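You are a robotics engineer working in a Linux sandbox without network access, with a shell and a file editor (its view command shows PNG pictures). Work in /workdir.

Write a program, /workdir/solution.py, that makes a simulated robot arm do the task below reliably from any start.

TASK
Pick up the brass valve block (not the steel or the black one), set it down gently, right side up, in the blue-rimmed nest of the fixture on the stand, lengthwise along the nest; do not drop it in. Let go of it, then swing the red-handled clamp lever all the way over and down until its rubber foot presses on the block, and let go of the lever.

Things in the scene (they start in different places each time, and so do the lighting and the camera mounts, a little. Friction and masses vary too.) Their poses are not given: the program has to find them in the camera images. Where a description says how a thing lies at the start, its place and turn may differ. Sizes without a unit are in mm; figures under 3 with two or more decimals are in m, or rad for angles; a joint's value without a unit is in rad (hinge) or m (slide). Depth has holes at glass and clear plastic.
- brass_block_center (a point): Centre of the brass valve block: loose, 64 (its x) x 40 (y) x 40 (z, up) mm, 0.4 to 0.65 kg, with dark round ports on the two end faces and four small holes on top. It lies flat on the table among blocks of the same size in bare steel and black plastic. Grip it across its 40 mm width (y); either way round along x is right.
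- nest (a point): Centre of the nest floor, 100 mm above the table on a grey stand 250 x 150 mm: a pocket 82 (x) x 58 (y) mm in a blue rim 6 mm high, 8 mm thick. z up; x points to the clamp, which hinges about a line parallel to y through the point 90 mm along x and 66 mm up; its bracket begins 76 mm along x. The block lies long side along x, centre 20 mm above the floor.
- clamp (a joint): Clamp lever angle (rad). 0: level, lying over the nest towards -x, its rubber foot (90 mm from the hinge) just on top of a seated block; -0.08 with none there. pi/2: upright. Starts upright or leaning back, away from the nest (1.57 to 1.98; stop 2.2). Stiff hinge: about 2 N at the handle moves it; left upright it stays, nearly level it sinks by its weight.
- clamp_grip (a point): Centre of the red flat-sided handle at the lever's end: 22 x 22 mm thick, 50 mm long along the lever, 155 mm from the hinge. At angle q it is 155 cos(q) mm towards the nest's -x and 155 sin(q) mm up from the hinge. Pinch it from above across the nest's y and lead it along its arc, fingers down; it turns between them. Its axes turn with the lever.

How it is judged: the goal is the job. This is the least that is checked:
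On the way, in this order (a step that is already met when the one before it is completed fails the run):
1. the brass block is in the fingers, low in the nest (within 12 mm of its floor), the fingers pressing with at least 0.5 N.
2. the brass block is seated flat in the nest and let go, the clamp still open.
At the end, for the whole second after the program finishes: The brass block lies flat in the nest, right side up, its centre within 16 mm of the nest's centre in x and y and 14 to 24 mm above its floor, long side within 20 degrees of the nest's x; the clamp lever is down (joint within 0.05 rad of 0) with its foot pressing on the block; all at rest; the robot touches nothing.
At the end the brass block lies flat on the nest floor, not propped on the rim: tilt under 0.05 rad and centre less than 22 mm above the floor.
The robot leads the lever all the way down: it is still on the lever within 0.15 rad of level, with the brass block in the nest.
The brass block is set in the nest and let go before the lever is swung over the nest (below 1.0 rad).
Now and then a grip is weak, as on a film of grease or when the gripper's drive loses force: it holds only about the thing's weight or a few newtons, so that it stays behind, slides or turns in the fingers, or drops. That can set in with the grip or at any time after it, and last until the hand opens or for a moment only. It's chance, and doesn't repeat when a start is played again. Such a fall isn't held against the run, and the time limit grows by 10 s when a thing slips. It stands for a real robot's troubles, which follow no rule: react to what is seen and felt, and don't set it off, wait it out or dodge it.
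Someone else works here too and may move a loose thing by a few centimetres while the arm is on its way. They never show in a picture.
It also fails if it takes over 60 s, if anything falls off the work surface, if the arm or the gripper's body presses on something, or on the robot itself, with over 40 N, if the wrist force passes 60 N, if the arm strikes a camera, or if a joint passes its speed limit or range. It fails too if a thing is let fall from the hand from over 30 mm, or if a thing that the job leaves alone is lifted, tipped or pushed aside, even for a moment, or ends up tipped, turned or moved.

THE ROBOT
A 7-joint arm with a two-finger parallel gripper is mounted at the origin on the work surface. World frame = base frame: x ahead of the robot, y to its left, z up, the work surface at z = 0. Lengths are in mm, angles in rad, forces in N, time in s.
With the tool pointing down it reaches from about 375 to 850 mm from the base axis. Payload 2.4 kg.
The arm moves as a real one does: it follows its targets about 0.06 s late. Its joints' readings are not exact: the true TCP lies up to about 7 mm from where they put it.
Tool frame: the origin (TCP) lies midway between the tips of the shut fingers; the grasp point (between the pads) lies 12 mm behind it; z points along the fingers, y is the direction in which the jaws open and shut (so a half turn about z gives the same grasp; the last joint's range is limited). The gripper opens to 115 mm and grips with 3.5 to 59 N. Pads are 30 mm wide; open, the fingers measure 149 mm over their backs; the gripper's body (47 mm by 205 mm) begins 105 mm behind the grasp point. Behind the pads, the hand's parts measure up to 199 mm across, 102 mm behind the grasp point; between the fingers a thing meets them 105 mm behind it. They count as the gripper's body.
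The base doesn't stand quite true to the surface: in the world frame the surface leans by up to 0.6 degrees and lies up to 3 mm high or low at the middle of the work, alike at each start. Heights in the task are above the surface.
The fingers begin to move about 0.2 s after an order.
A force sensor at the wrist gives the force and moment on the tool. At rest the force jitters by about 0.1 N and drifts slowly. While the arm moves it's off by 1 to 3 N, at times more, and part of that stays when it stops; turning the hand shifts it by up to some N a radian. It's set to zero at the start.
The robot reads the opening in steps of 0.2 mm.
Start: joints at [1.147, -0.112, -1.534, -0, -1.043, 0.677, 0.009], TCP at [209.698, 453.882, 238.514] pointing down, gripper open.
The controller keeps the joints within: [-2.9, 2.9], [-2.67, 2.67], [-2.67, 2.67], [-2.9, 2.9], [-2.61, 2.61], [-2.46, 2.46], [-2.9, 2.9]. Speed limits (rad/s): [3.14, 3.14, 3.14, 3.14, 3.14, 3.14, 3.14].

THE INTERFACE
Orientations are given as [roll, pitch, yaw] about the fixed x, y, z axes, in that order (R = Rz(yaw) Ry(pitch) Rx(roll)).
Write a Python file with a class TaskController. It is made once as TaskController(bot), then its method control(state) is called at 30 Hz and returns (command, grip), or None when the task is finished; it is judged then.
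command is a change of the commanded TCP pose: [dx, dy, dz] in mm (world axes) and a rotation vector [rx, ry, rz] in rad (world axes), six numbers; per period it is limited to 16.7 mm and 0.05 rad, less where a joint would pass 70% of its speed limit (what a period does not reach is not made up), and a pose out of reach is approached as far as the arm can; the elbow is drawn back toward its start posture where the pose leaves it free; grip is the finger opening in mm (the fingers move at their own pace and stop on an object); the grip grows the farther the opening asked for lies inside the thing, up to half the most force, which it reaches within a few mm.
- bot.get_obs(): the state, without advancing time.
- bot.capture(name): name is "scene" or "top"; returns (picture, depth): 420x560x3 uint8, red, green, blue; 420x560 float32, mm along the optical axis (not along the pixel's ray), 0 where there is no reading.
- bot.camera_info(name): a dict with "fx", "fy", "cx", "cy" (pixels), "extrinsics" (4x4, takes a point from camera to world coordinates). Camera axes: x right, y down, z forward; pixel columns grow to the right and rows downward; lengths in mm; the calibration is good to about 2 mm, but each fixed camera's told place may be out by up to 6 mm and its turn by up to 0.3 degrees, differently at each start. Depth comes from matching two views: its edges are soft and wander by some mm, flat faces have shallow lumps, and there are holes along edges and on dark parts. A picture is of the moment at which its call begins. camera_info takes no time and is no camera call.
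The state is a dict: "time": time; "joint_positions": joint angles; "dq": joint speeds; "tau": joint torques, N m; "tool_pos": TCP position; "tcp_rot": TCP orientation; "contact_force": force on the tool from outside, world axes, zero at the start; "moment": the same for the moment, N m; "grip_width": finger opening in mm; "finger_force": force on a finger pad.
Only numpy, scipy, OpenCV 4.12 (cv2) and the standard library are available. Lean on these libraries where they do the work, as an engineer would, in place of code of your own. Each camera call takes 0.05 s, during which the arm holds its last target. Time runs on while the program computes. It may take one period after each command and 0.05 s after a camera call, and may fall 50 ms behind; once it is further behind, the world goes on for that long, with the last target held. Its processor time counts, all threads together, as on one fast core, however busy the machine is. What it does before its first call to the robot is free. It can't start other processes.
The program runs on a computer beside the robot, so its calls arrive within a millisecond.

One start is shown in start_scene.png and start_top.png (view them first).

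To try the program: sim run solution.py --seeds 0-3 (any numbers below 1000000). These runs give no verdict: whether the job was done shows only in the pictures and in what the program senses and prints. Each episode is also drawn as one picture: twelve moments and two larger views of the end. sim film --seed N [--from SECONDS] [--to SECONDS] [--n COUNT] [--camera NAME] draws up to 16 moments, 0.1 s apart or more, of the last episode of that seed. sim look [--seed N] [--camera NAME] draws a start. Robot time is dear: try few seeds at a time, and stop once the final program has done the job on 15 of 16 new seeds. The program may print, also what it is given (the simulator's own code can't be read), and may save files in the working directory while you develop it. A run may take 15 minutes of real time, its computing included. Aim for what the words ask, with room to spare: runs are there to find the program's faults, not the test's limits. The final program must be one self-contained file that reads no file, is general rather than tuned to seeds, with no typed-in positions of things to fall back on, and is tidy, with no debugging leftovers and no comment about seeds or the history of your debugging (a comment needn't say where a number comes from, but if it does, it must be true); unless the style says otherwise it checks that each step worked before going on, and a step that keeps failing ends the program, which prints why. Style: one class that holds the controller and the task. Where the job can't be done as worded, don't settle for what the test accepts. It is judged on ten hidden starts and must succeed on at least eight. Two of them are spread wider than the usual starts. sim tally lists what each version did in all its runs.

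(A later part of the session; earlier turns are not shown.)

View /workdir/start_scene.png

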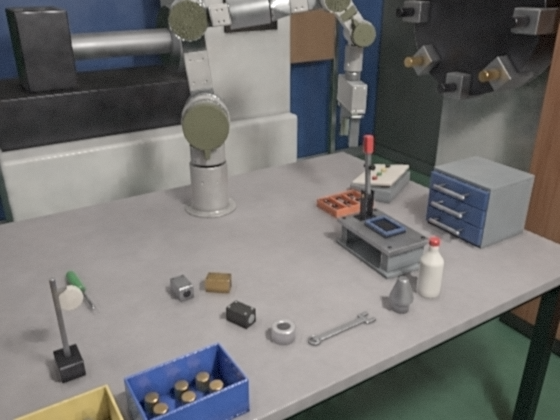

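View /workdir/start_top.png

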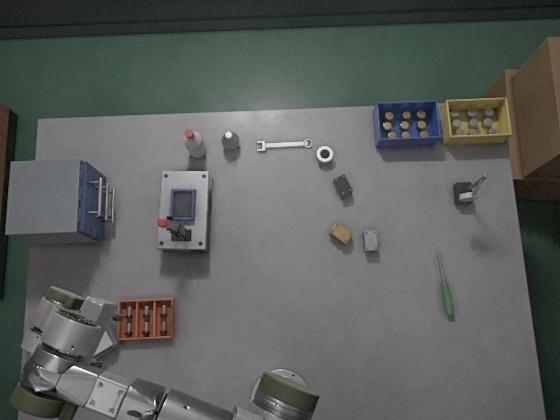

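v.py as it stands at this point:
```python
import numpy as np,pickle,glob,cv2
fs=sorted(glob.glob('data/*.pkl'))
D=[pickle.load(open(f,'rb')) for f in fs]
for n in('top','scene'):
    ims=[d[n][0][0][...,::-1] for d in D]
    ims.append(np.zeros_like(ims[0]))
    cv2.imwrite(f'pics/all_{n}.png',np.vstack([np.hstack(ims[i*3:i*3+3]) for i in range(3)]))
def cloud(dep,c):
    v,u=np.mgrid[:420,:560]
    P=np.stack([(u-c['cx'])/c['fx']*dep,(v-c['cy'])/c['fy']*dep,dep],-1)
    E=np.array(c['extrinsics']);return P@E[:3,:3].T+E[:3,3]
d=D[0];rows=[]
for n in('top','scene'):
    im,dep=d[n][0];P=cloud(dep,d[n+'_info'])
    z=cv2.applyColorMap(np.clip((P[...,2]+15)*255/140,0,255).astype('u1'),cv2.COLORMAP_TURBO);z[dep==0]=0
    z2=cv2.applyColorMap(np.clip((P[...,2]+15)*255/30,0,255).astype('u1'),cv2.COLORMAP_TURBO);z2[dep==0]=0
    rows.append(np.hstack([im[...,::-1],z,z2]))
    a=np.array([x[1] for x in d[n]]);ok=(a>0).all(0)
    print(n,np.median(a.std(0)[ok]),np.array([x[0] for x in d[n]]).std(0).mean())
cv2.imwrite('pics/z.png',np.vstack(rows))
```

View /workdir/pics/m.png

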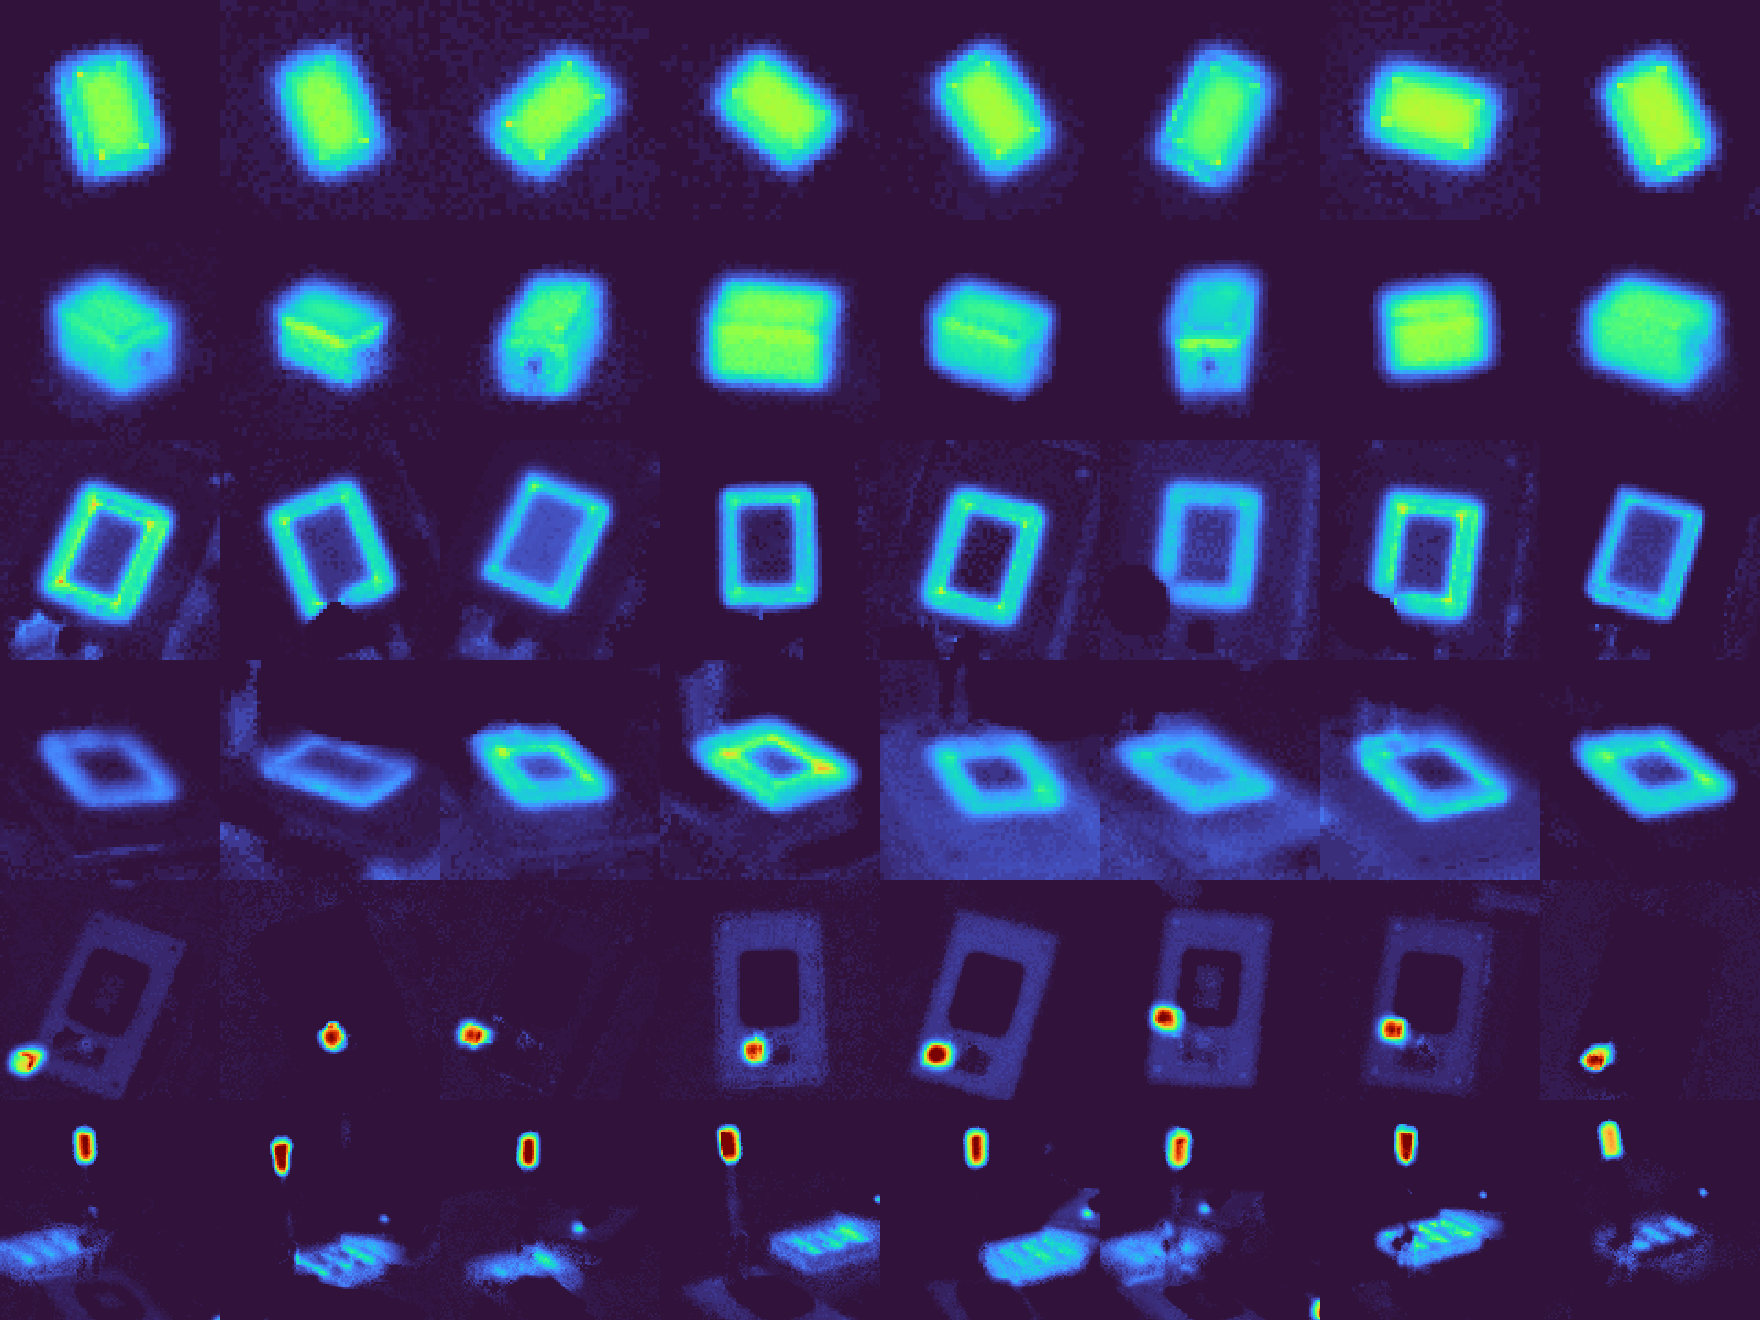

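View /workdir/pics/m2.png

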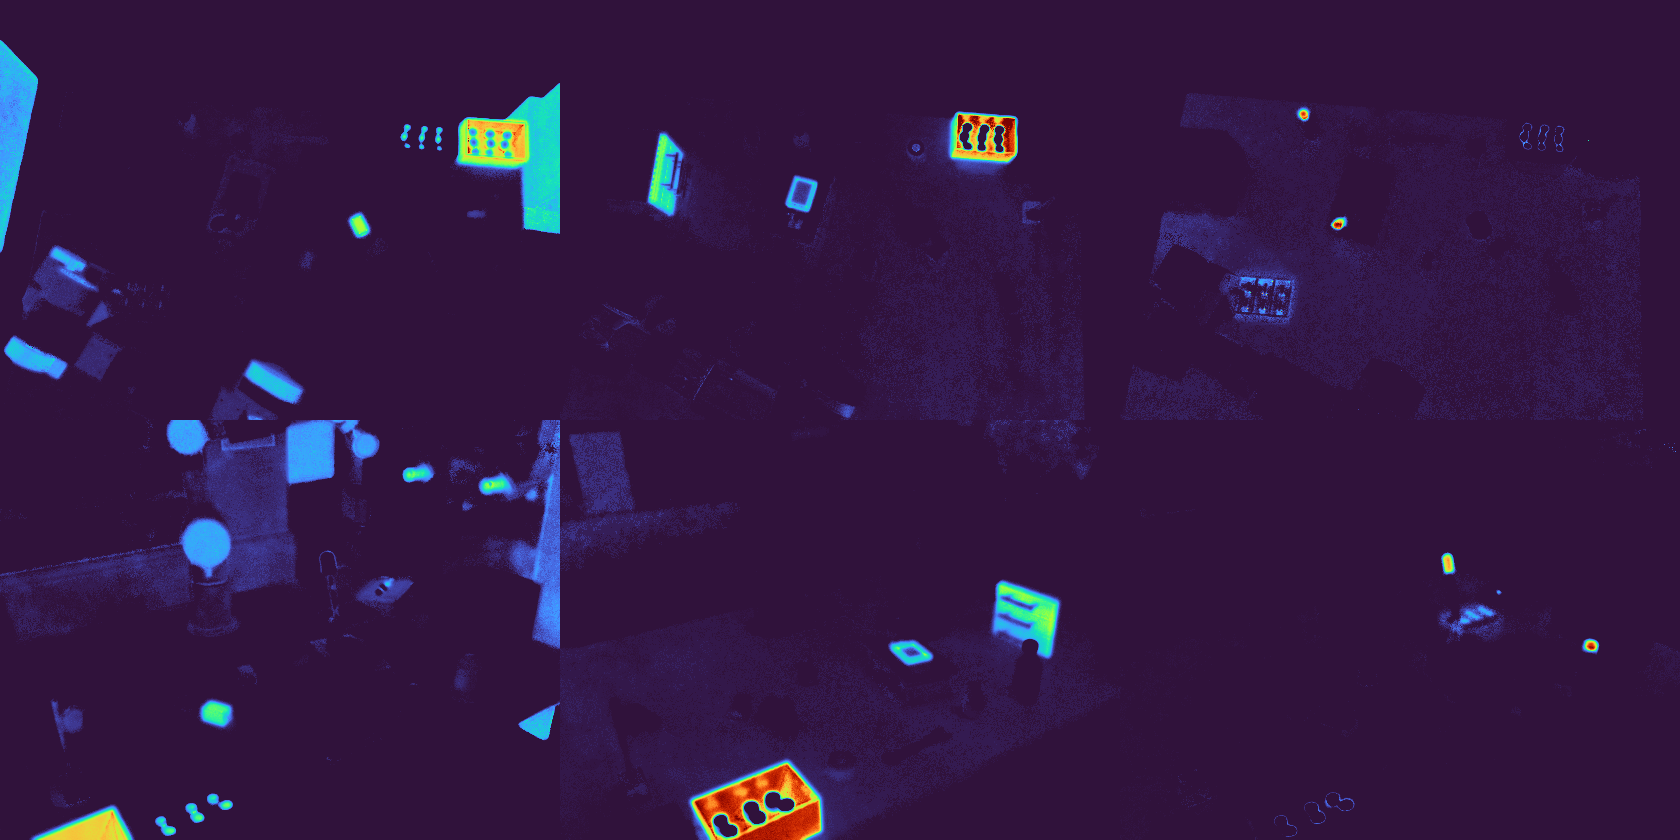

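```bash
cd /workdir; cat > part_head.py <<'E'
"""Put the brass valve block into the fixture's nest and close the clamp on it.

Poses come from fitting shapes of known size to the colours seen by the two
cameras; heights and contacts come from the wrist force sensor. The task is a
generator that yields one command per control period. Units: mm, rad, N, s.
"""
import cv2
import numpy as np
from scipy.optimize import least_squares
from scipy.spatial.transform import Rotation

DT = 1 / 30
UP = np.array([0.0, 0.0, 1.0])

BLOCK = np.array([64.0, 40.0, 40.0])
POCKET = np.array([82.0, 58.0, 6.0])
RIM = np.array([98.0, 74.0, 6.0])
STAND = np.array([250.0, 150.0, 100.0])
HINGE = np.array([90.0, 0.0, 66.0])
HANDLE = np.array([50.0, 22.0, 22.0])
LEVER = 155.0
FINGER = np.array([30.0, 17.0, 100.0])
PAD = 12.0                  # grasp point behind the fingertips

COLOUR_BLUR = 1.6           # px; the cameras smear colour more than brightness


class TaskController:
E
cat > part_see.py <<'E'
    # ------------------------------------------------------------- geometry

    @staticmethod
    def _rz(yaw):
        return Rotation.from_rotvec(yaw * UP).as_matrix()

    @staticmethod
    def _yaw_of(rot):
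        return np.arctan2(rot[1, 0], rot[0, 0])

    @staticmethod
    def _nearest(angle, reference, period=np.pi):
        """The angle, modulo period, that lies nearest to the reference."""
        return angle - period * np.round((angle - reference) / period)

    def _table_z(self, xy):
        return self.plane[:2] @ xy[:2] + self.plane[2]

    def _on_table(self, xy, height):
        return np.array([xy[0], xy[1], self._table_z(xy) + height])

    def _in_nest(self, local):
        return self.nest + self._rz(self.nest_yaw) @ local

    def _to_nest(self, point):
        return (point - self.nest) @ self._rz(self.nest_yaw)

    @staticmethod
    def _handle_local(angle):
        return HINGE + LEVER * np.array([-np.cos(angle), 0.0, np.sin(angle)])

    def _handle_box(self, angle):
        rot = self._rz(self.nest_yaw) @ Rotation.from_rotvec([0, angle, 0]).as_matrix()
        return self._in_nest(self._handle_local(angle)), rot, HANDLE

    # -------------------------------------------------------------- cameras

    def _camera(self, name):
        info = self.bot.camera_info(name)
        pose = np.array(info["extrinsics"], float)
        return {"R": pose[:3, :3], "t": pose[:3, 3],
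                "f": np.array([info["fx"], info["fy"]]),
                "c": np.array([info["cx"], info["cy"]])}

    @staticmethod
    def _project(cam, points):
        local = (points - cam["t"]) @ cam["R"]
        return local[..., :2] / local[..., 2:] * cam["f"] + cam["c"]

    @staticmethod
    def _ray(cam, pixels):
        """World direction through the pixels, scaled to unit depth."""
        xy = (pixels - cam["c"]) / cam["f"]
        return np.concatenate([xy, np.ones_like(xy[..., :1])], -1) @ cam["R"].T

    def _at_height(self, cam, pixel, z):
        ray = self._ray(cam, pixel)
        return cam["t"] + ray * (z - cam["t"][2]) / ray[2]

    def _look(self, name, frames=1):
        """Averaged picture and depth, white-balanced on the grey work surface."""
        shots = [self.bot.capture(name) for _ in range(frames)]
        rgb = np.mean([s[0] for s in shots], 0, dtype=np.float32)
        depths = np.array([s[1] for s in shots])
        depth = depths.sum(0) / np.maximum((depths > 0).sum(0), 1)
        view = {"cam": self.cams[name], "depth": depth}
        if name not in self.white:
            pixels, _ = self._table_points(view)
            grey = np.median(rgb[pixels[:, 1], pixels[:, 0]], 0)
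            self.white[name] = grey.mean() / grey
        view["rgb"] = rgb * self.white[name]
        return view

    def _cloud(self, view, stride):
        rows, cols = np.nonzero(view["depth"][::stride, ::stride])
        pixels = np.c_[cols, rows] * stride
        depth = view["depth"][pixels[:, 1], pixels[:, 0], None]
        return pixels, view["cam"]["t"] + self._ray(view["cam"], pixels) * depth

    def _table_points(self, view):
        """Pixels that show the bare work surface within reach, and their points."""
        pixels, points = self._cloud(view, 5)
        keep = ((np.abs(points[:, 2]) < 35) & (points[:, 0] > 150)
                & (np.hypot(points[:, 0], points[:, 1]) < 900))
        for _ in range(4):
            pixels, points = pixels[keep], points[keep]
            design = np.c_[points[:, :2], np.ones(len(points))]
            miss = points[:, 2] - design @ np.linalg.lstsq(design, points[:, 2], rcond=None)[0]
            keep = np.abs(miss) < 2.5 * miss.std()
        return pixels, points

    @staticmethod
    def _tint(view, colour):
        """How strongly each pixel shows the colour, relative to its brightness."""
        r, g, b = cv2.split(view["rgb"])
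        if colour == "brass":
            tint = g - b - 0.8 * np.maximum(r - g - 0.7 * (g - b), 0) - 2 * np.maximum(g - r, 0)
        elif colour == "blue":
            tint = b - np.maximum(r, g)
        else:
            tint = r - g - 2 * np.maximum(g - b, 0)
        return tint / ((r + g + b) / 3 + 30)

    def _blobs(self, view, colour, level, min_area, max_area):
        """Patches of a colour as (pixels, rough position from depth)."""
        mask = (self._tint(view, colour) > level).astype(np.uint8)
        count, labels, stats, _ = cv2.connectedComponentsWithStats(mask)
        for i in range(1, count):
            if min_area <= stats[i, cv2.CC_STAT_AREA] <= max_area:
                rows, cols = np.nonzero(labels == i)
                depth = view["depth"][rows, cols]
                if depth.any():
                    pixels = np.c_[cols, rows].astype(float)
                    ray = self._ray(view["cam"], pixels.mean(0))
                    yield pixels, view["cam"]["t"] + ray * np.median(depth[depth > 0])

    def _footprint(self, cam, pixels, z):
        """Centre and long-side yaw of the rectangle round a patch at height z."""
        rays = self._ray(cam, pixels)
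        xy = cam["t"][:2] + rays[:, :2] * (z - cam["t"][2]) / rays[:, 2:]
        centre, (length, width), degrees = cv2.minAreaRect(xy.astype(np.float32))
        return np.array([*centre, z]), np.radians(degrees + 90 * (width > length))

    # -------------------------------------------------------- shape fitting

    def _cover(self, cam, grid, centre, a, b):
        """Share of each pixel covered by the rectangle centre +-a +-b."""
        quad = self._project(cam, centre + np.array([a + b, b - a, -a - b, a - b]))
        edges = np.roll(quad, -1, 0) - quad
        normals = edges[:, ::-1] * [1, -1] / np.linalg.norm(edges, axis=1)[:, None]
        normals *= np.sign(normals[0] @ (quad[0] - quad[2]))
        inside = np.clip(0.5 + (normals * quad).sum(1)[:, None] - normals @ grid, 0, 1)
        return np.maximum(inside[0] + inside[2] - 1, 0) * np.maximum(inside[1] + inside[3] - 1, 0)

    def _draw_box(self, cam, grid, centre, rot, size):
        """Cover of the three faces of a box that can face the camera."""
        half = (rot * size / 2).T
        side = np.sign(half @ (cam["t"] - centre))
        return np.array([self._cover(cam, grid, centre + side[i] * half[i], half[i - 1], half[i - 2])
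                         for i in range(3)])

    def _draw_rim(self, cam, grid, floor, rot):
        a, b, height = (rot * POCKET / [2, 2, 1]).T
        hole = self._cover(cam, grid, floor, a, b) * self._cover(cam, grid, floor + height, a, b)
        outer = self._draw_box(cam, grid, floor + height / 2, rot, RIM).sum(0)
        return outer * (1 - hole), hole

    def _fit(self, views, draw, centre, radius, slack):
        """Fit a drawing to the colours within radius of centre.

        draw(cam, grid, x) returns the covers of the parts and of their faces for
        the pose change x, which is expected to be within slack. The colours are
        solved for linearly, those of faces held near their part's. Returns x and
        the share of the colour variation that is left unexplained.
        """
        patches = []
        for view in views:
            cam = view["cam"]
            pixel = self._project(cam, centre)
            half = radius * cam["f"][0] / ((centre - cam["t"]) @ cam["R"][:, 2])
            limit = view["depth"].shape[::-1]
            u0, v0 = np.clip(pixel - half, 0, limit).astype(int)
            u1, v1 = np.clip(pixel + half + 1, 0, limit).astype(int)
            if min(u1 - u0, v1 - v0) < half:
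                continue
            chroma = cv2.cvtColor(view["rgb"][v0:v1, u0:u1], cv2.COLOR_RGB2YCrCb)[..., 1:].reshape(-1, 2)
            grid = np.mgrid[v0:v1, u0:u1][::-1].reshape(2, -1).astype(float)
            patches.append((cam, grid, (v1 - v0, u1 - u0, -1), chroma - chroma.mean(0)))
        if not patches:
            return np.zeros(len(slack)), 1.0

        def misfit(x):
            out = []
            for cam, grid, shape, chroma in patches:
                parts, faces = draw(cam, grid, x)
                covers = np.stack([*parts, *faces], -1)
                covers = cv2.GaussianBlur(covers.reshape(shape), (9, 9), COLOUR_BLUR).reshape(covers.shape)
                covers -= covers.mean(0)
                ridge = np.sqrt([0.01] * len(parts) + [8.0] * len(faces))
                colours = np.linalg.solve(covers.T @ covers + np.diag(ridge ** 2), covers.T @ chroma)
                out += [(chroma - covers @ colours).ravel(), (ridge[:, None] * colours).ravel()]
            return np.concatenate(out)

        slack = np.array(slack, float)
        best = least_squares(lambda y: np.r_[misfit(y * slack) / 5, y], np.zeros(len(slack)),
                             ftol=2e-3, max_nfev=15)
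        total = sum((patch[3] ** 2).sum() for patch in patches)
        return best.x * slack, ((best.fun[:-len(slack)] * 5) ** 2).sum() / total

    def _fit_rim(self, view, floor, yaw):
        """Pose of the empty nest at a given height; the handle may hide part of it."""
        def draw(cam, grid, x):
            rim, hole = self._draw_rim(cam, grid, floor + [*x[:2], 0], self._rz(yaw + x[2]))
            rows, cols = grid[::-1].astype(int)
            return [rim * (1 - red[rows, cols]), hole, red[rows, cols]], []

        red = np.clip(self._tint(view, "red") * 5 - 0.7, 0, 1)
        x, misfit = self._fit([view], draw, floor, 75, [30, 30, 0.3])
        return floor + [*x[:2], 0], yaw + x[2], misfit

    def _fit_block(self, views, centre, rot, slack, fingers=()):
        """Pose of the block; slack is for x, y, z and turns about its own axes."""
        free = np.flatnonzero(slack)
        by_nest = self.nest is not None and np.linalg.norm(centre - self.nest) < 130

        def pose(x):
            change = np.zeros(6)
            change[free] = x
            return centre + change[:3], rot @ Rotation.from_rotvec(change[3:]).as_matrix()

        def draw(cam, grid, x):
            key = id(grid)
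            if key not in fixed:
                near = sorted(fingers, key=lambda box: np.linalg.norm(box[0] - cam["t"]))[:1]
                fixed[key] = (
                    1 - sum(self._draw_box(cam, grid, *box).sum(0) for box in near),
                    self._draw_rim(cam, grid, self.nest, self._rz(self.nest_yaw)) if by_nest else ())
            clear, behind = fixed[key]
            faces = self._draw_box(cam, grid, *pose(x), BLOCK) * clear
            block = faces.sum(0)
            return [block, *(part * (clear - block) for part in behind)], faces

        fixed = {}
        x, misfit = self._fit(views, draw, centre, 62, np.array(slack)[free])
        return *pose(x), misfit

    def _fit_handle(self, view, angle):
        """Pixel at which the handle's centre is seen, near its place at this angle."""
        centre, rot, size = self._handle_box(angle)
        across = view["cam"]["R"][:, :2]

        def draw(cam, grid, x):
            faces = self._draw_box(cam, grid, centre + across @ x, rot, size)
            return [faces.sum(0)], faces

        x, misfit = self._fit([view], draw, centre, 48, [30, 30])
        return self._project(view["cam"], centre + across @ x), misfit

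    # ------------------------------------------------------- finding things

    def _find_nest(self, top):
        found = []
        for level in (0.06, 0.1):
            for pixels, point in self._blobs(top, "blue", level, 120, 1500):
                if abs(point[2] - STAND[2]) < 30 and np.hypot(*point[:2]) < 950:
                    floor, yaw = self._footprint(top["cam"], pixels, self._table_z(point) + STAND[2])
                    found.append(self._fit_rim(top, floor, yaw))
        found = [f for f in found if f[2] < 0.5]
        if not found:
            raise RuntimeError("the nest is not to be seen")
        return min(found, key=lambda f: f[2])[:2]

    def _lever_angle(self, views):
        """Lever angle that puts the handle on the most red, and how red that is."""
        angles = np.arange(-0.1, 2.25, 0.01)
        path = np.array([self._in_nest(self._handle_local(a)) for a in angles])
        red = np.zeros(len(angles))
        for view in views:
            tint = cv2.GaussianBlur(np.maximum(self._tint(view, "red") - 0.15, 0), (0, 0), 4)
            pixels = self._project(view["cam"], path).astype(np.float32)
            red += cv2.remap(tint, pixels[None], None, cv2.INTER_LINEAR)[0]
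        return angles[red.argmax()], red.max() / len(views)
E
cat > t1.py <<'E'
import time
exec(open('part_head.py').read()+open('part_see.py').read())
import pickle,glob
np.set_printoptions(precision=2,suppress=True,linewidth=200)
class Bot:
    def __init__(s,d): s.d=d;s.k=0
    def capture(s,n): s.k+=1; return s.d[n][s.k%4]
    def camera_info(s,n): return s.d[n+'_info']
import sys
for f in sorted(glob.glob('data/*.pkl')):
    c=TaskController();c.bot=Bot(pickle.load(open(f,'rb')));c.white={};c.plane=np.zeros(3);c.nest=None
    c.cams={n:c._camera(n) for n in('top','scene')}
    t=time.time()
    top,sc=c._look('top',2),c._look('scene',2)
    n,y=c._find_nest(top); c.nest=n
    r=[]
    for yy in (y,y+np.pi):
        c.nest_yaw=yy; r.append((c._lever_angle([top,sc])[::-1],yy))
    c.nest_yaw=max(r)[1];q=max(r)[0][1]
    print(f,'lever',np.array([a[0] for a in r]).ravel())
    print('  nest',*c._fit_rim(top,n,c.nest_yaw),'|',*c._fit_rim(sc,n,c.nest_yaw))
    for v in(top,sc):
        p,m=c._fit_handle(v,q);print('  handle',p-c._project(v['cam'],c._handle_box(q)[0]),round(m,3))
    for px,p in c._blobs(top,'brass',0.12,100,800):
        if p[2]>200:continue
        cen,y=c._footprint(top['cam'],px,20)
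        for v in(top,sc):
            a,R,m=c._fit_block([v],cen,c._rz(y),[30,30,0,0,0,.3]);print('  block',p,a,round(c._yaw_of(R),3),round(m,3))
    print(time.time()-t)
E
OMP_NUM_THREADS=1 python3 t1.py
```

```text
data/0_869.pkl lever [0.12 1.97 0.01 1.99]
  nest [617.39 265.19 100.  ] 2.7960649046362414 0.03845657127191467 | [595.3  284.68 100.  ] 2.7907390747897987 0.6517554524310931
  handle [0.22 0.51] 0.053
  handle [-0.83 -4.72] 0.023
  block [ 1054.83 -1040.14  -279.52] [ 903.88 -880.63   20.  ] 2.824 0.794
  block [ 1054.83 -1040.14  -279.52] [ 919.37 -882.81   20.  ] 2.452 1.0
  block [ 706.33 1282.94 -656.53] [575.07 899.7   20.  ] -0.018 0.489
  block [ 706.33 1282.94 -656.53] [559.62 903.21  20.  ] 0.107 0.881
  block [  759.44 -1210.63  -709.47] [ 559.76 -882.4    20.  ] 1.377 0.549
  block [  759.44 -1210.63  -709.47] [ 595.21 -868.82   20.  ] 1.475 1.0
  block [ 466.84 -321.19   31.24] [ 468.43 -321.31   20.  ] 0.279 0.016
  block [ 466.84 -321.19   31.24] [ 459.47 -314.44   20.  ] 0.3 0.031
0.1790153980255127
data/1_866.pkl lever [ 0.03 -0.03  0.16  1.7 ]
  nest [514.86 214.49 100.  ] 3.4520032063864314 0.02993298871304712 | [521.19 202.43 100.  ] 3.5464615173278045 0.5971596322081247
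  handle [ 0.53 -1.16] 0.218
  handle [-0.87  0.41] 0.069
  block [463.77  -6.3   25.32] [463.4   -6.15  20.  ] 0.307 0.018
  block [463.77  -6.3   25.32] [470.36 -14.82  20.  ] 0.257 0.036
0.10198616981506348
data/2_868.pkl lever [ 0.15  1.78  0.   -0.03]
  nest [518.32 252.75 100.  ] 2.8557363538018348 0.0248267633231604 | [495.02 266.29 100.  ] 2.848469841175102 0.6521815594941461
  handle [ 0.45 -1.05] 0.072
  handle [-1.22 -4.09] 0.029
  block [  903.88 -1032.46  -310.72] [ 775.77 -860.32   20.  ] 3.127 0.633
  block [  903.88 -1032.46  -310.72] [ 800.56 -865.43   20.  ] 3.136 1.0
  block [  765.24 -1123.    -575.62] [ 656.98 -839.97   20.  ] 1.41 0.617
  block [  765.24 -1123.    -575.62] [ 619.21 -842.31   20.  ] 1.565 1.0
  block [ 482.51 -312.4    35.22] [ 484.33 -312.23   20.  ] 2.442 0.016
  block [ 482.51 -312.4    35.22] [ 474.79 -309.95   20.  ] 2.414 0.034
0.13965916633605957
data/3_872.pkl lever [ 0.   -0.1   0.18  1.75]
  nest [530.27  85.11 100.  ] 3.1882914549572576 0.03582532712855617 | [528.74  90.88 100.  ] 3.184556640265458 0.516801966627876
  handle [-0.39  0.24] 0.252
  handle [ 0.04 -0.42] 0.045
  block [ 655.43 -269.48   32.94] [ 657.5  -269.44   20.  ] 0.851 0.018
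  block [ 655.43 -269.48   32.94] [ 659.13 -264.92   20.  ] 0.853 0.048
  block [  767.25 -1166.57  -585.6 ] [ 676.58 -872.21   20.  ] 1.415 0.796
  block [  767.25 -1166.57  -585.6 ] [ 637.45 -877.1    20.  ] 1.491 1.0
0.11995887756347656
data/4_2131.pkl lever [0.18 1.78 0.   2.24]
  nest [537.05 113.54 100.  ] 2.845120965632127 0.04217707541453148 | [519.65 125.48 100.  ] 2.8609240200009958 0.5939430023854291
  handle [ 0.29 -0.29] 0.093
  handle [-0.82 -4.11] 0.018
  block [  748.17 -1231.21  -733.26] [ 620.08 -873.48   20.  ] 1.449 0.572
  block [  748.17 -1231.21  -733.26] [ 584.41 -870.81   20.  ] 1.474 1.0
  block [ 556.09 -118.55   29.37] [ 556.13 -118.69   20.  ] 0.555 0.019
  block [ 556.09 -118.55   29.37] [ 543.79 -113.32   20.  ] 0.505 0.035
0.12589454650878906
data/5_2137.pkl lever [0.14 1.62 0.   0.29]
  nest [602.06 244.82 100.  ] 3.0638327159053227 0.039177723469086774 | [586.09 252.33 100.  ] 3.048933546021637 0.5271274987319511
  handle [ 0.01 -0.07] 0.09
  handle [-2.15 -3.31] 0.073
  block [  967.96 -1036.25  -129.52] [ 942.11 -984.89   20.  ] 3.099 0.364
  block [  967.96 -1036.25  -129.52] [ 916.23 -952.17   20.  ] 2.913 1.0
  block [  769.91 -1242.31  -706.23] [ 633.56 -898.38   20.  ] 1.344 0.652
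  block [  769.91 -1242.31  -706.23] [ 599.97 -878.62   20.  ] 1.488 1.0
  block [ 461.11 -315.03   33.93] [ 461.24 -316.43   20.  ] 2.667 0.016
  block [ 461.11 -315.03   33.93] [ 452.03 -316.97   20.  ] 2.626 0.074
0.1365041732788086
data/6_2134.pkl lever [0.17 1.67 0.02 0.17]
  nest [607.13 139.55 100.  ] 2.988867668519433 0.03009675257630199 | [597.2  141.95 100.  ] 2.9768403239254084 0.38567509355145385
  handle [-0.09 -0.81] 0.168
  handle [-1.31 -1.58] 0.306
  block [ 389.57 -197.94   32.34] [ 390.98 -197.76   20.  ] 1.247 0.013
  block [ 389.57 -197.94   32.34] [ 382.38 -198.01   20.  ] 1.235 0.022
0.09396839141845703
data/7_2140.pkl lever [ 0.1   1.94  0.   -0.1 ]
  nest [599.37 127.35 100.  ] 2.9492381468438023 0.053032366271833754 | [588.87 141.53 100.  ] 2.9454627789291736 0.4707365287437701
  handle [ 0.22 -0.09] 0.066
  handle [ 1.2  -3.18] 0.024
  block [ 542.43 -255.14   39.45] [ 546.24 -256.35   20.  ] 0.515 0.018
  block [ 542.43 -255.14   39.45] [ 536.41 -247.43   20.  ] 0.531 0.028
0.10884451866149902
```

```bash
cd /workdir; python3 - <<'E'
s=open('part_see.py').read()
s=s.replace('''    def _fit(self, views, draw, centre, radius, slack):
        """Fit a drawing to the colours within radius of centre.
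''','''    def _fit(self, views, draw, centre, radius, slack, ignore=None):
        """Fit a drawing to the colours within radius of centre, bar ignore(r, g, b).
''')
s=s.replace('''            chroma = cv2.cvtColor(view["rgb"][v0:v1, u0:u1], cv2.COLOR_RGB2YCrCb)[..., 1:].reshape(-1, 2)
''','''            rgb = view["rgb"][v0:v1, u0:u1]
            foreign = ignore(*cv2.split(rgb)) if ignore else np.zeros(rgb.shape[:2])
            used = cv2.dilate(foreign.astype(np.uint8), np.ones((5, 5))) == 0
            if used.mean() < 0.3:
                continue
            chroma = cv2.cvtColor(rgb, cv2.COLOR_RGB2YCrCb)[used][:, 1:]
''')
s=s.replace("patches.append((cam, grid, (v1 - v0, u1 - u0, -1), chroma","patches.append((cam, grid, used, chroma")
s=s.replace("for cam, grid, shape, chroma in","for cam, grid, used, chroma in")
s=s.replace('''                covers = np.stack([*parts, *faces], -1)
                covers = cv2.GaussianBlur(covers.reshape(shape), (9, 9), COLOUR_BLUR).reshape(covers.shape)
''','''                covers = np.stack([*parts, *faces], -1).reshape(*used.shape, -1)
                covers = cv2.GaussianBlur(covers, (9, 9), COLOUR_BLUR)[used]
''')
s=s.replace('''            rim, hole = self._draw_rim(cam, grid, floor + [*x[:2], 0], self._rz(yaw + x[2]))
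            rows, cols = grid[::-1].astype(int)
            return [rim * (1 - red[rows, cols]), hole, red[rows, cols]], []

        red = np.clip(self._tint(view, "red") * 5 - 0.7, 0, 1)
        x, misfit = self._fit([view], draw, floor, 75, [30, 30, 0.3])
''','''            return self._draw_rim(cam, grid, floor + [*x[:2], 0], self._rz(yaw + x[2])), []

        x, misfit = self._fit([view], draw, floor, 75, [30, 30, 0.3], lambda r, g, b: r - b > 12)
''')
s=s.replace("np.array(slack)[free])","np.array(slack)[free],\n                              lambda r, g, b: r - g > np.maximum(g - b, 0) + 10)")
s+='''
    def _find_block(self, top, scene):
        """Pose of the block lying or standing on the table or the stand."""
        found = []
        for pixels, point in self._blobs(top, "brass", 0.12, 80, 800):
            height = point[2] - self._table_z(point)
            if 10 < height < 180 and np.hypot(*point[:2]) < 900:
                level = STAND[2] if height > 90 else 0.0
                centre, yaw = self._footprint(top["cam"], pixels, self._table_z(point) + level + 20)
                found.append(self._fit_block([top], centre, self._rz(yaw), [20, 20, 0, 0, 0, 0.3]))
        found = [f for f in found if f[2] < 0.3]
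        if not found:
            raise RuntimeError("the brass block is not to be seen")
        return min(found, key=lambda f: f[2])[:2]

    def _survey(self):
        """Find the fixture and the block, and bring the two cameras to agree on them."""
        views = top, scene = self._look("top", 3), self._look("scene", 3)
        self.nest, yaw = self._find_nest(top)
        options = []
        for self.nest_yaw in (yaw, yaw + np.pi):
            options.append((*self._lever_angle(views), self.nest_yaw))
        angle, red, self.nest_yaw = max(options, key=lambda o: o[1])
        if red < 0.03:
            raise RuntimeError("the clamp's handle is not to be seen")
        block, rot = self._find_block(top, scene)

        sightings, tables = [], []
        for view in views:
            table = self._table_points(view)[1]
            tables.append(table[::len(table) // 300])
            lift = UP * np.median(table[:, 2])
            nest, _, nest_misfit = self._fit_rim(view, self.nest + lift, self.nest_yaw)
            seen, _, block_misfit = self._fit_block([view], block + lift, rot, [20, 20, 0, 0, 0, 0.1])
            handle, handle_misfit = self._fit_handle(view, angle)
            pixels = np.vstack([self._project(view["cam"], np.array([nest, seen])), handle])
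            weights = (np.array([nest_misfit, block_misfit, handle_misfit]) < 0.4) * [2.5, 2.5, 1.5]
            sightings.append((pixels, weights[:, None]))
            self.dbg('sight',nest_misfit,block_misfit,handle_misfit)
        self._register(views, sightings, tables, block, angle)
        return top, scene

    def _register(self, views, sightings, tables, block, angle):
        """Bundle adjustment of the camera poses, the table plane and the fixture."""
        told = [dict(view["cam"]) for view in views]
        nest, nest_yaw, middle = self.nest, self.nest_yaw, (self.nest + block)[:2] / 2
        slack = np.r_[([0.003] * 3 + [3.5] * 3 + [0.003]) * 2,    # turn, shift, depth scale
                      0.006, 0.006, 2.5,                          # table lean and height
                      50, 50, 0.015, 0.3, 50, 50]                 # nest, lever, block

        def apply(y):
            x = y * slack
            self.plane = np.r_[x[14:16], x[16] - x[14:16] @ middle]
            self.nest = self._on_table(nest[:2] + x[17:19], STAND[2])
            self.nest_yaw = nest_yaw + x[19]
            marks = np.array([self.nest, self._on_table(block[:2] + x[21:23], BLOCK[2] / 2),
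                              self._handle_box(angle + x[20])[0]])
            out = [y]
            for i, view in enumerate(views):
                turn, shift, scale = np.split(x[7 * i:7 * i + 7], [3, 6])
                turn, cam = Rotation.from_rotvec(turn).as_matrix(), view["cam"]
                cam["R"], cam["t"] = turn @ told[i]["R"], told[i]["t"] + shift
                pixels, weights = sightings[i]
                table = cam["t"] + (1 + scale) * (tables[i] - told[i]["t"]) @ turn.T
                out += [((self._project(cam, marks) - pixels) * weights).ravel(),
                        (table[:, 2] - self._table_z(table.T)) / 10]
            return np.concatenate(out)

        y=least_squares(apply, np.zeros(len(slack)), ftol=1e-4).x
        r=apply(y)
        self.dbg('BA',y,'plane',np.degrees(self.plane[:2]),(y*slack)[16],'nest',self.nest,self.nest_yaw,'q',angle+(y*slack)[20],r[23:29],r[29+len(tables[0]):][:6])
'''
open('part_see.py','w').write(s)
E
cat > t1.py <<'E'
import time
exec(open('part_head.py').read()+open('part_see.py').read())
import pickle,glob
np.set_printoptions(precision=2,suppress=True,linewidth=200)
class Bot:
    def __init__(s,d): s.d=d;s.k=0
    def capture(s,n): s.k+=1; return s.d[n][s.k%4]
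    def camera_info(s,n): return s.d[n+'_info']
for f in sorted(glob.glob('data/*.pkl')):
    c=TaskController();c.bot=Bot(pickle.load(open(f,'rb')));c.white={};c.plane=np.zeros(3);c.nest=None;c.dbg=print
    c.cams={n:c._camera(n) for n in('top','scene')}
    t=time.time()
    top,sc=c._survey()
    print(time.time()-t)
E
OMP_NUM_THREADS=1 python3 t1.py
```

```text
sight 0.03817568504710064 0.015524187301969715 0.053157400481189616
sight 0.1980271353747316 0.031615787614004576 0.022988956937020362
BA [ 0.15 -0.68  0.66  0.08 -0.06 -0.33 -0.48 -1.39 -0.49 -0.77 -0.09  0.07 -1.1   1.33 -0.44  0.82  1.02  0.02 -0.    0.4  -0.02  0.09  0.04] plane [-0.15  0.28] 2.5486774631588855 nest [618.48 265.12 103.79] 2.8017545025531008 q 1.9740637742707934 [ 0.45  0.59 -0.39 -0.64 -0.08  0.06] [ 0.41  0.2  -0.54 -0.66  0.33  0.35]
0.12875723838806152
sight 0.05095906123958289 0.017072814256736058 0.21939760906165706
sight 0.22407227706701818 0.036511200998824905 0.06936663895130422
BA [-0.69 -0.51 -0.21  0.26 -0.48  0.04 -0.28 -0.21  0.1  -0.27 -0.27  0.5   0.12  0.28 -0.42  1.1  -0.12  0.07 -0.12  0.25 -0.05  0.08 -0.1 ] plane [-0.14  0.38] -0.28797778815990405 nest [518.27 208.66 100.33] 3.456460595188258 q 1.6845341524201265 [ 0.51 -0.08 -0.03 -0.13 -0.45  0.15] [ 0.23 -0.51 -0.08 -0.18 -0.1   0.67]
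0.12038373947143555
sight 0.026029717609430816 0.01589058181188642 0.07188078375151027
sight 0.05262828311646658 0.03548928696665035 0.02798861380481307
BA [-0.18 -0.04  0.52 -0.08 -0.03 -0.45  0.35 -0.87 -0.58 -0.63  0.08  0.04 -0.73  0.18 -0.22  1.11  0.84 -0.05 -0.03  0.11 -0.08  0.01 -0.01] plane [-0.07  0.38] 2.10501128774846 nest [516.07 251.11 103.96] 2.8570853140882373 q 1.7559912872411811 [ 0.06  0.4   0.   -0.4  -0.07  0.03] [ 0.19  0.52 -0.19 -0.51  0.08  0.3 ]
0.12404584884643555
sight 0.02195151016401452 0.01771255861096401 0.24928847639802212
sight 0.034372860879644945 0.038081760815622395 0.04462467545465834
BA [ 0.51 -0.34  0.23  0.03 -0.03 -0.1  -0.18 -0.76  0.11 -0.28 -0.04  0.02 -0.01  0.33 -0.54  0.28  0.08  0.04  0.05  0.19  0.04  0.04  0.06] plane [-0.19  0.09] 0.1947659859843338 nest [532.16  87.79 100.69] 3.191144112120396 q 1.7622608440666008 [-0.09 -0.21 -0.29 -0.08  0.53  0.39] [-0.24  0.02 -0.2   0.07  0.8  -0.47]
0.1106879711151123
sight 0.04591056275949725 0.019102204660977767 0.09307284879438765
sight 0.1305852048587697 0.03751646152295684 0.018096148346817824
BA [-0.66 -0.4   0.2   0.22  0.06  0.16 -0.32 -0.44 -1.2  -0.08 -0.23 -0.05 -1.14  0.44 -0.58  0.68  0.7   0.04 -0.06  0.35 -0.01  0.07 -0.06] plane [-0.2   0.23] 1.756283349199827 nest [539.15 110.68 102.24] 2.850771939767211 q 1.7779071970779723 [-0.05  0.08 -0.04 -0.35  0.08  0.25] [-0.23  0.16 -0.15 -0.45  0.58  0.67]
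0.12048625946044922
sight 0.07713002206934631 0.015522241745010462 0.08721154403475714
sight 0.19997370160278777 0.07298279128986601 0.07222778250121713
BA [ 0.05 -0.02 -0.03 -0.06 -0.5  -0.03 -0.45 -1.21 -0.42 -0.71  0.06  0.51 -0.54  0.67  0.06  0.5   0.41 -0.01 -0.05  0.51 -0.03  0.   -0.03] plane [0.02 0.17] 1.0213605716991387 nest [601.25 242.73 101.89] 3.057067474601812 q 1.6206369779144902 [ 0.47 -0.06 -0.12 -0.15 -0.25  0.35] [-0.02 -0.25 -0.14 -0.16  0.54  0.35]
0.11859464645385742
sight 0.03775668787235025 0.01259707078733708 0.1745573325342138
sight 0.08993587240958444 0.023832274747369278 0.3068745841832167
BA [-0.59 -0.18  0.07  0.01 -0.12  0.02 -0.67 -0.08 -0.6  -0.24 -0.02  0.13 -0.67  0.98 -0.31  0.31  0.47  0.01 -0.07  0.09 -0.01  0.03 -0.06] plane [-0.11  0.11] 1.167565224094494 nest [607.51 136.05 101.28] 2.9846942440679785 q 1.6583676892425279 [ 0.19  0.15 -0.36 -0.29  0.3   0.21] [ 0.15  0.1  -0.4  -0.25  0.46 -0.24]
0.12671923637390137
sight 0.049059526816340626 0.018401018879253238 0.06516701685074791
sight 0.048584102640553455 0.030753248416124656 0.02372404512906074
BA [ 0.08  0.12 -0.2   0.31  0.18 -0.51  0.81 -0.67 -0.74  0.55 -0.31 -0.18 -0.52  0.36 -0.2   0.79  0.74 -0.    0.01  0.2  -0.01 -0.01  0.03] plane [-0.07  0.27] 1.8399609946551676 nest [599.29 127.62 102.71] 2.9524013288971545 q 1.9382708322283035 [ 0.01 -0.37 -0.    0.23 -0.08  0.02] [-0.29 -0.42  0.11  0.28  0.12  0.09]
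0.12009716033935547
```

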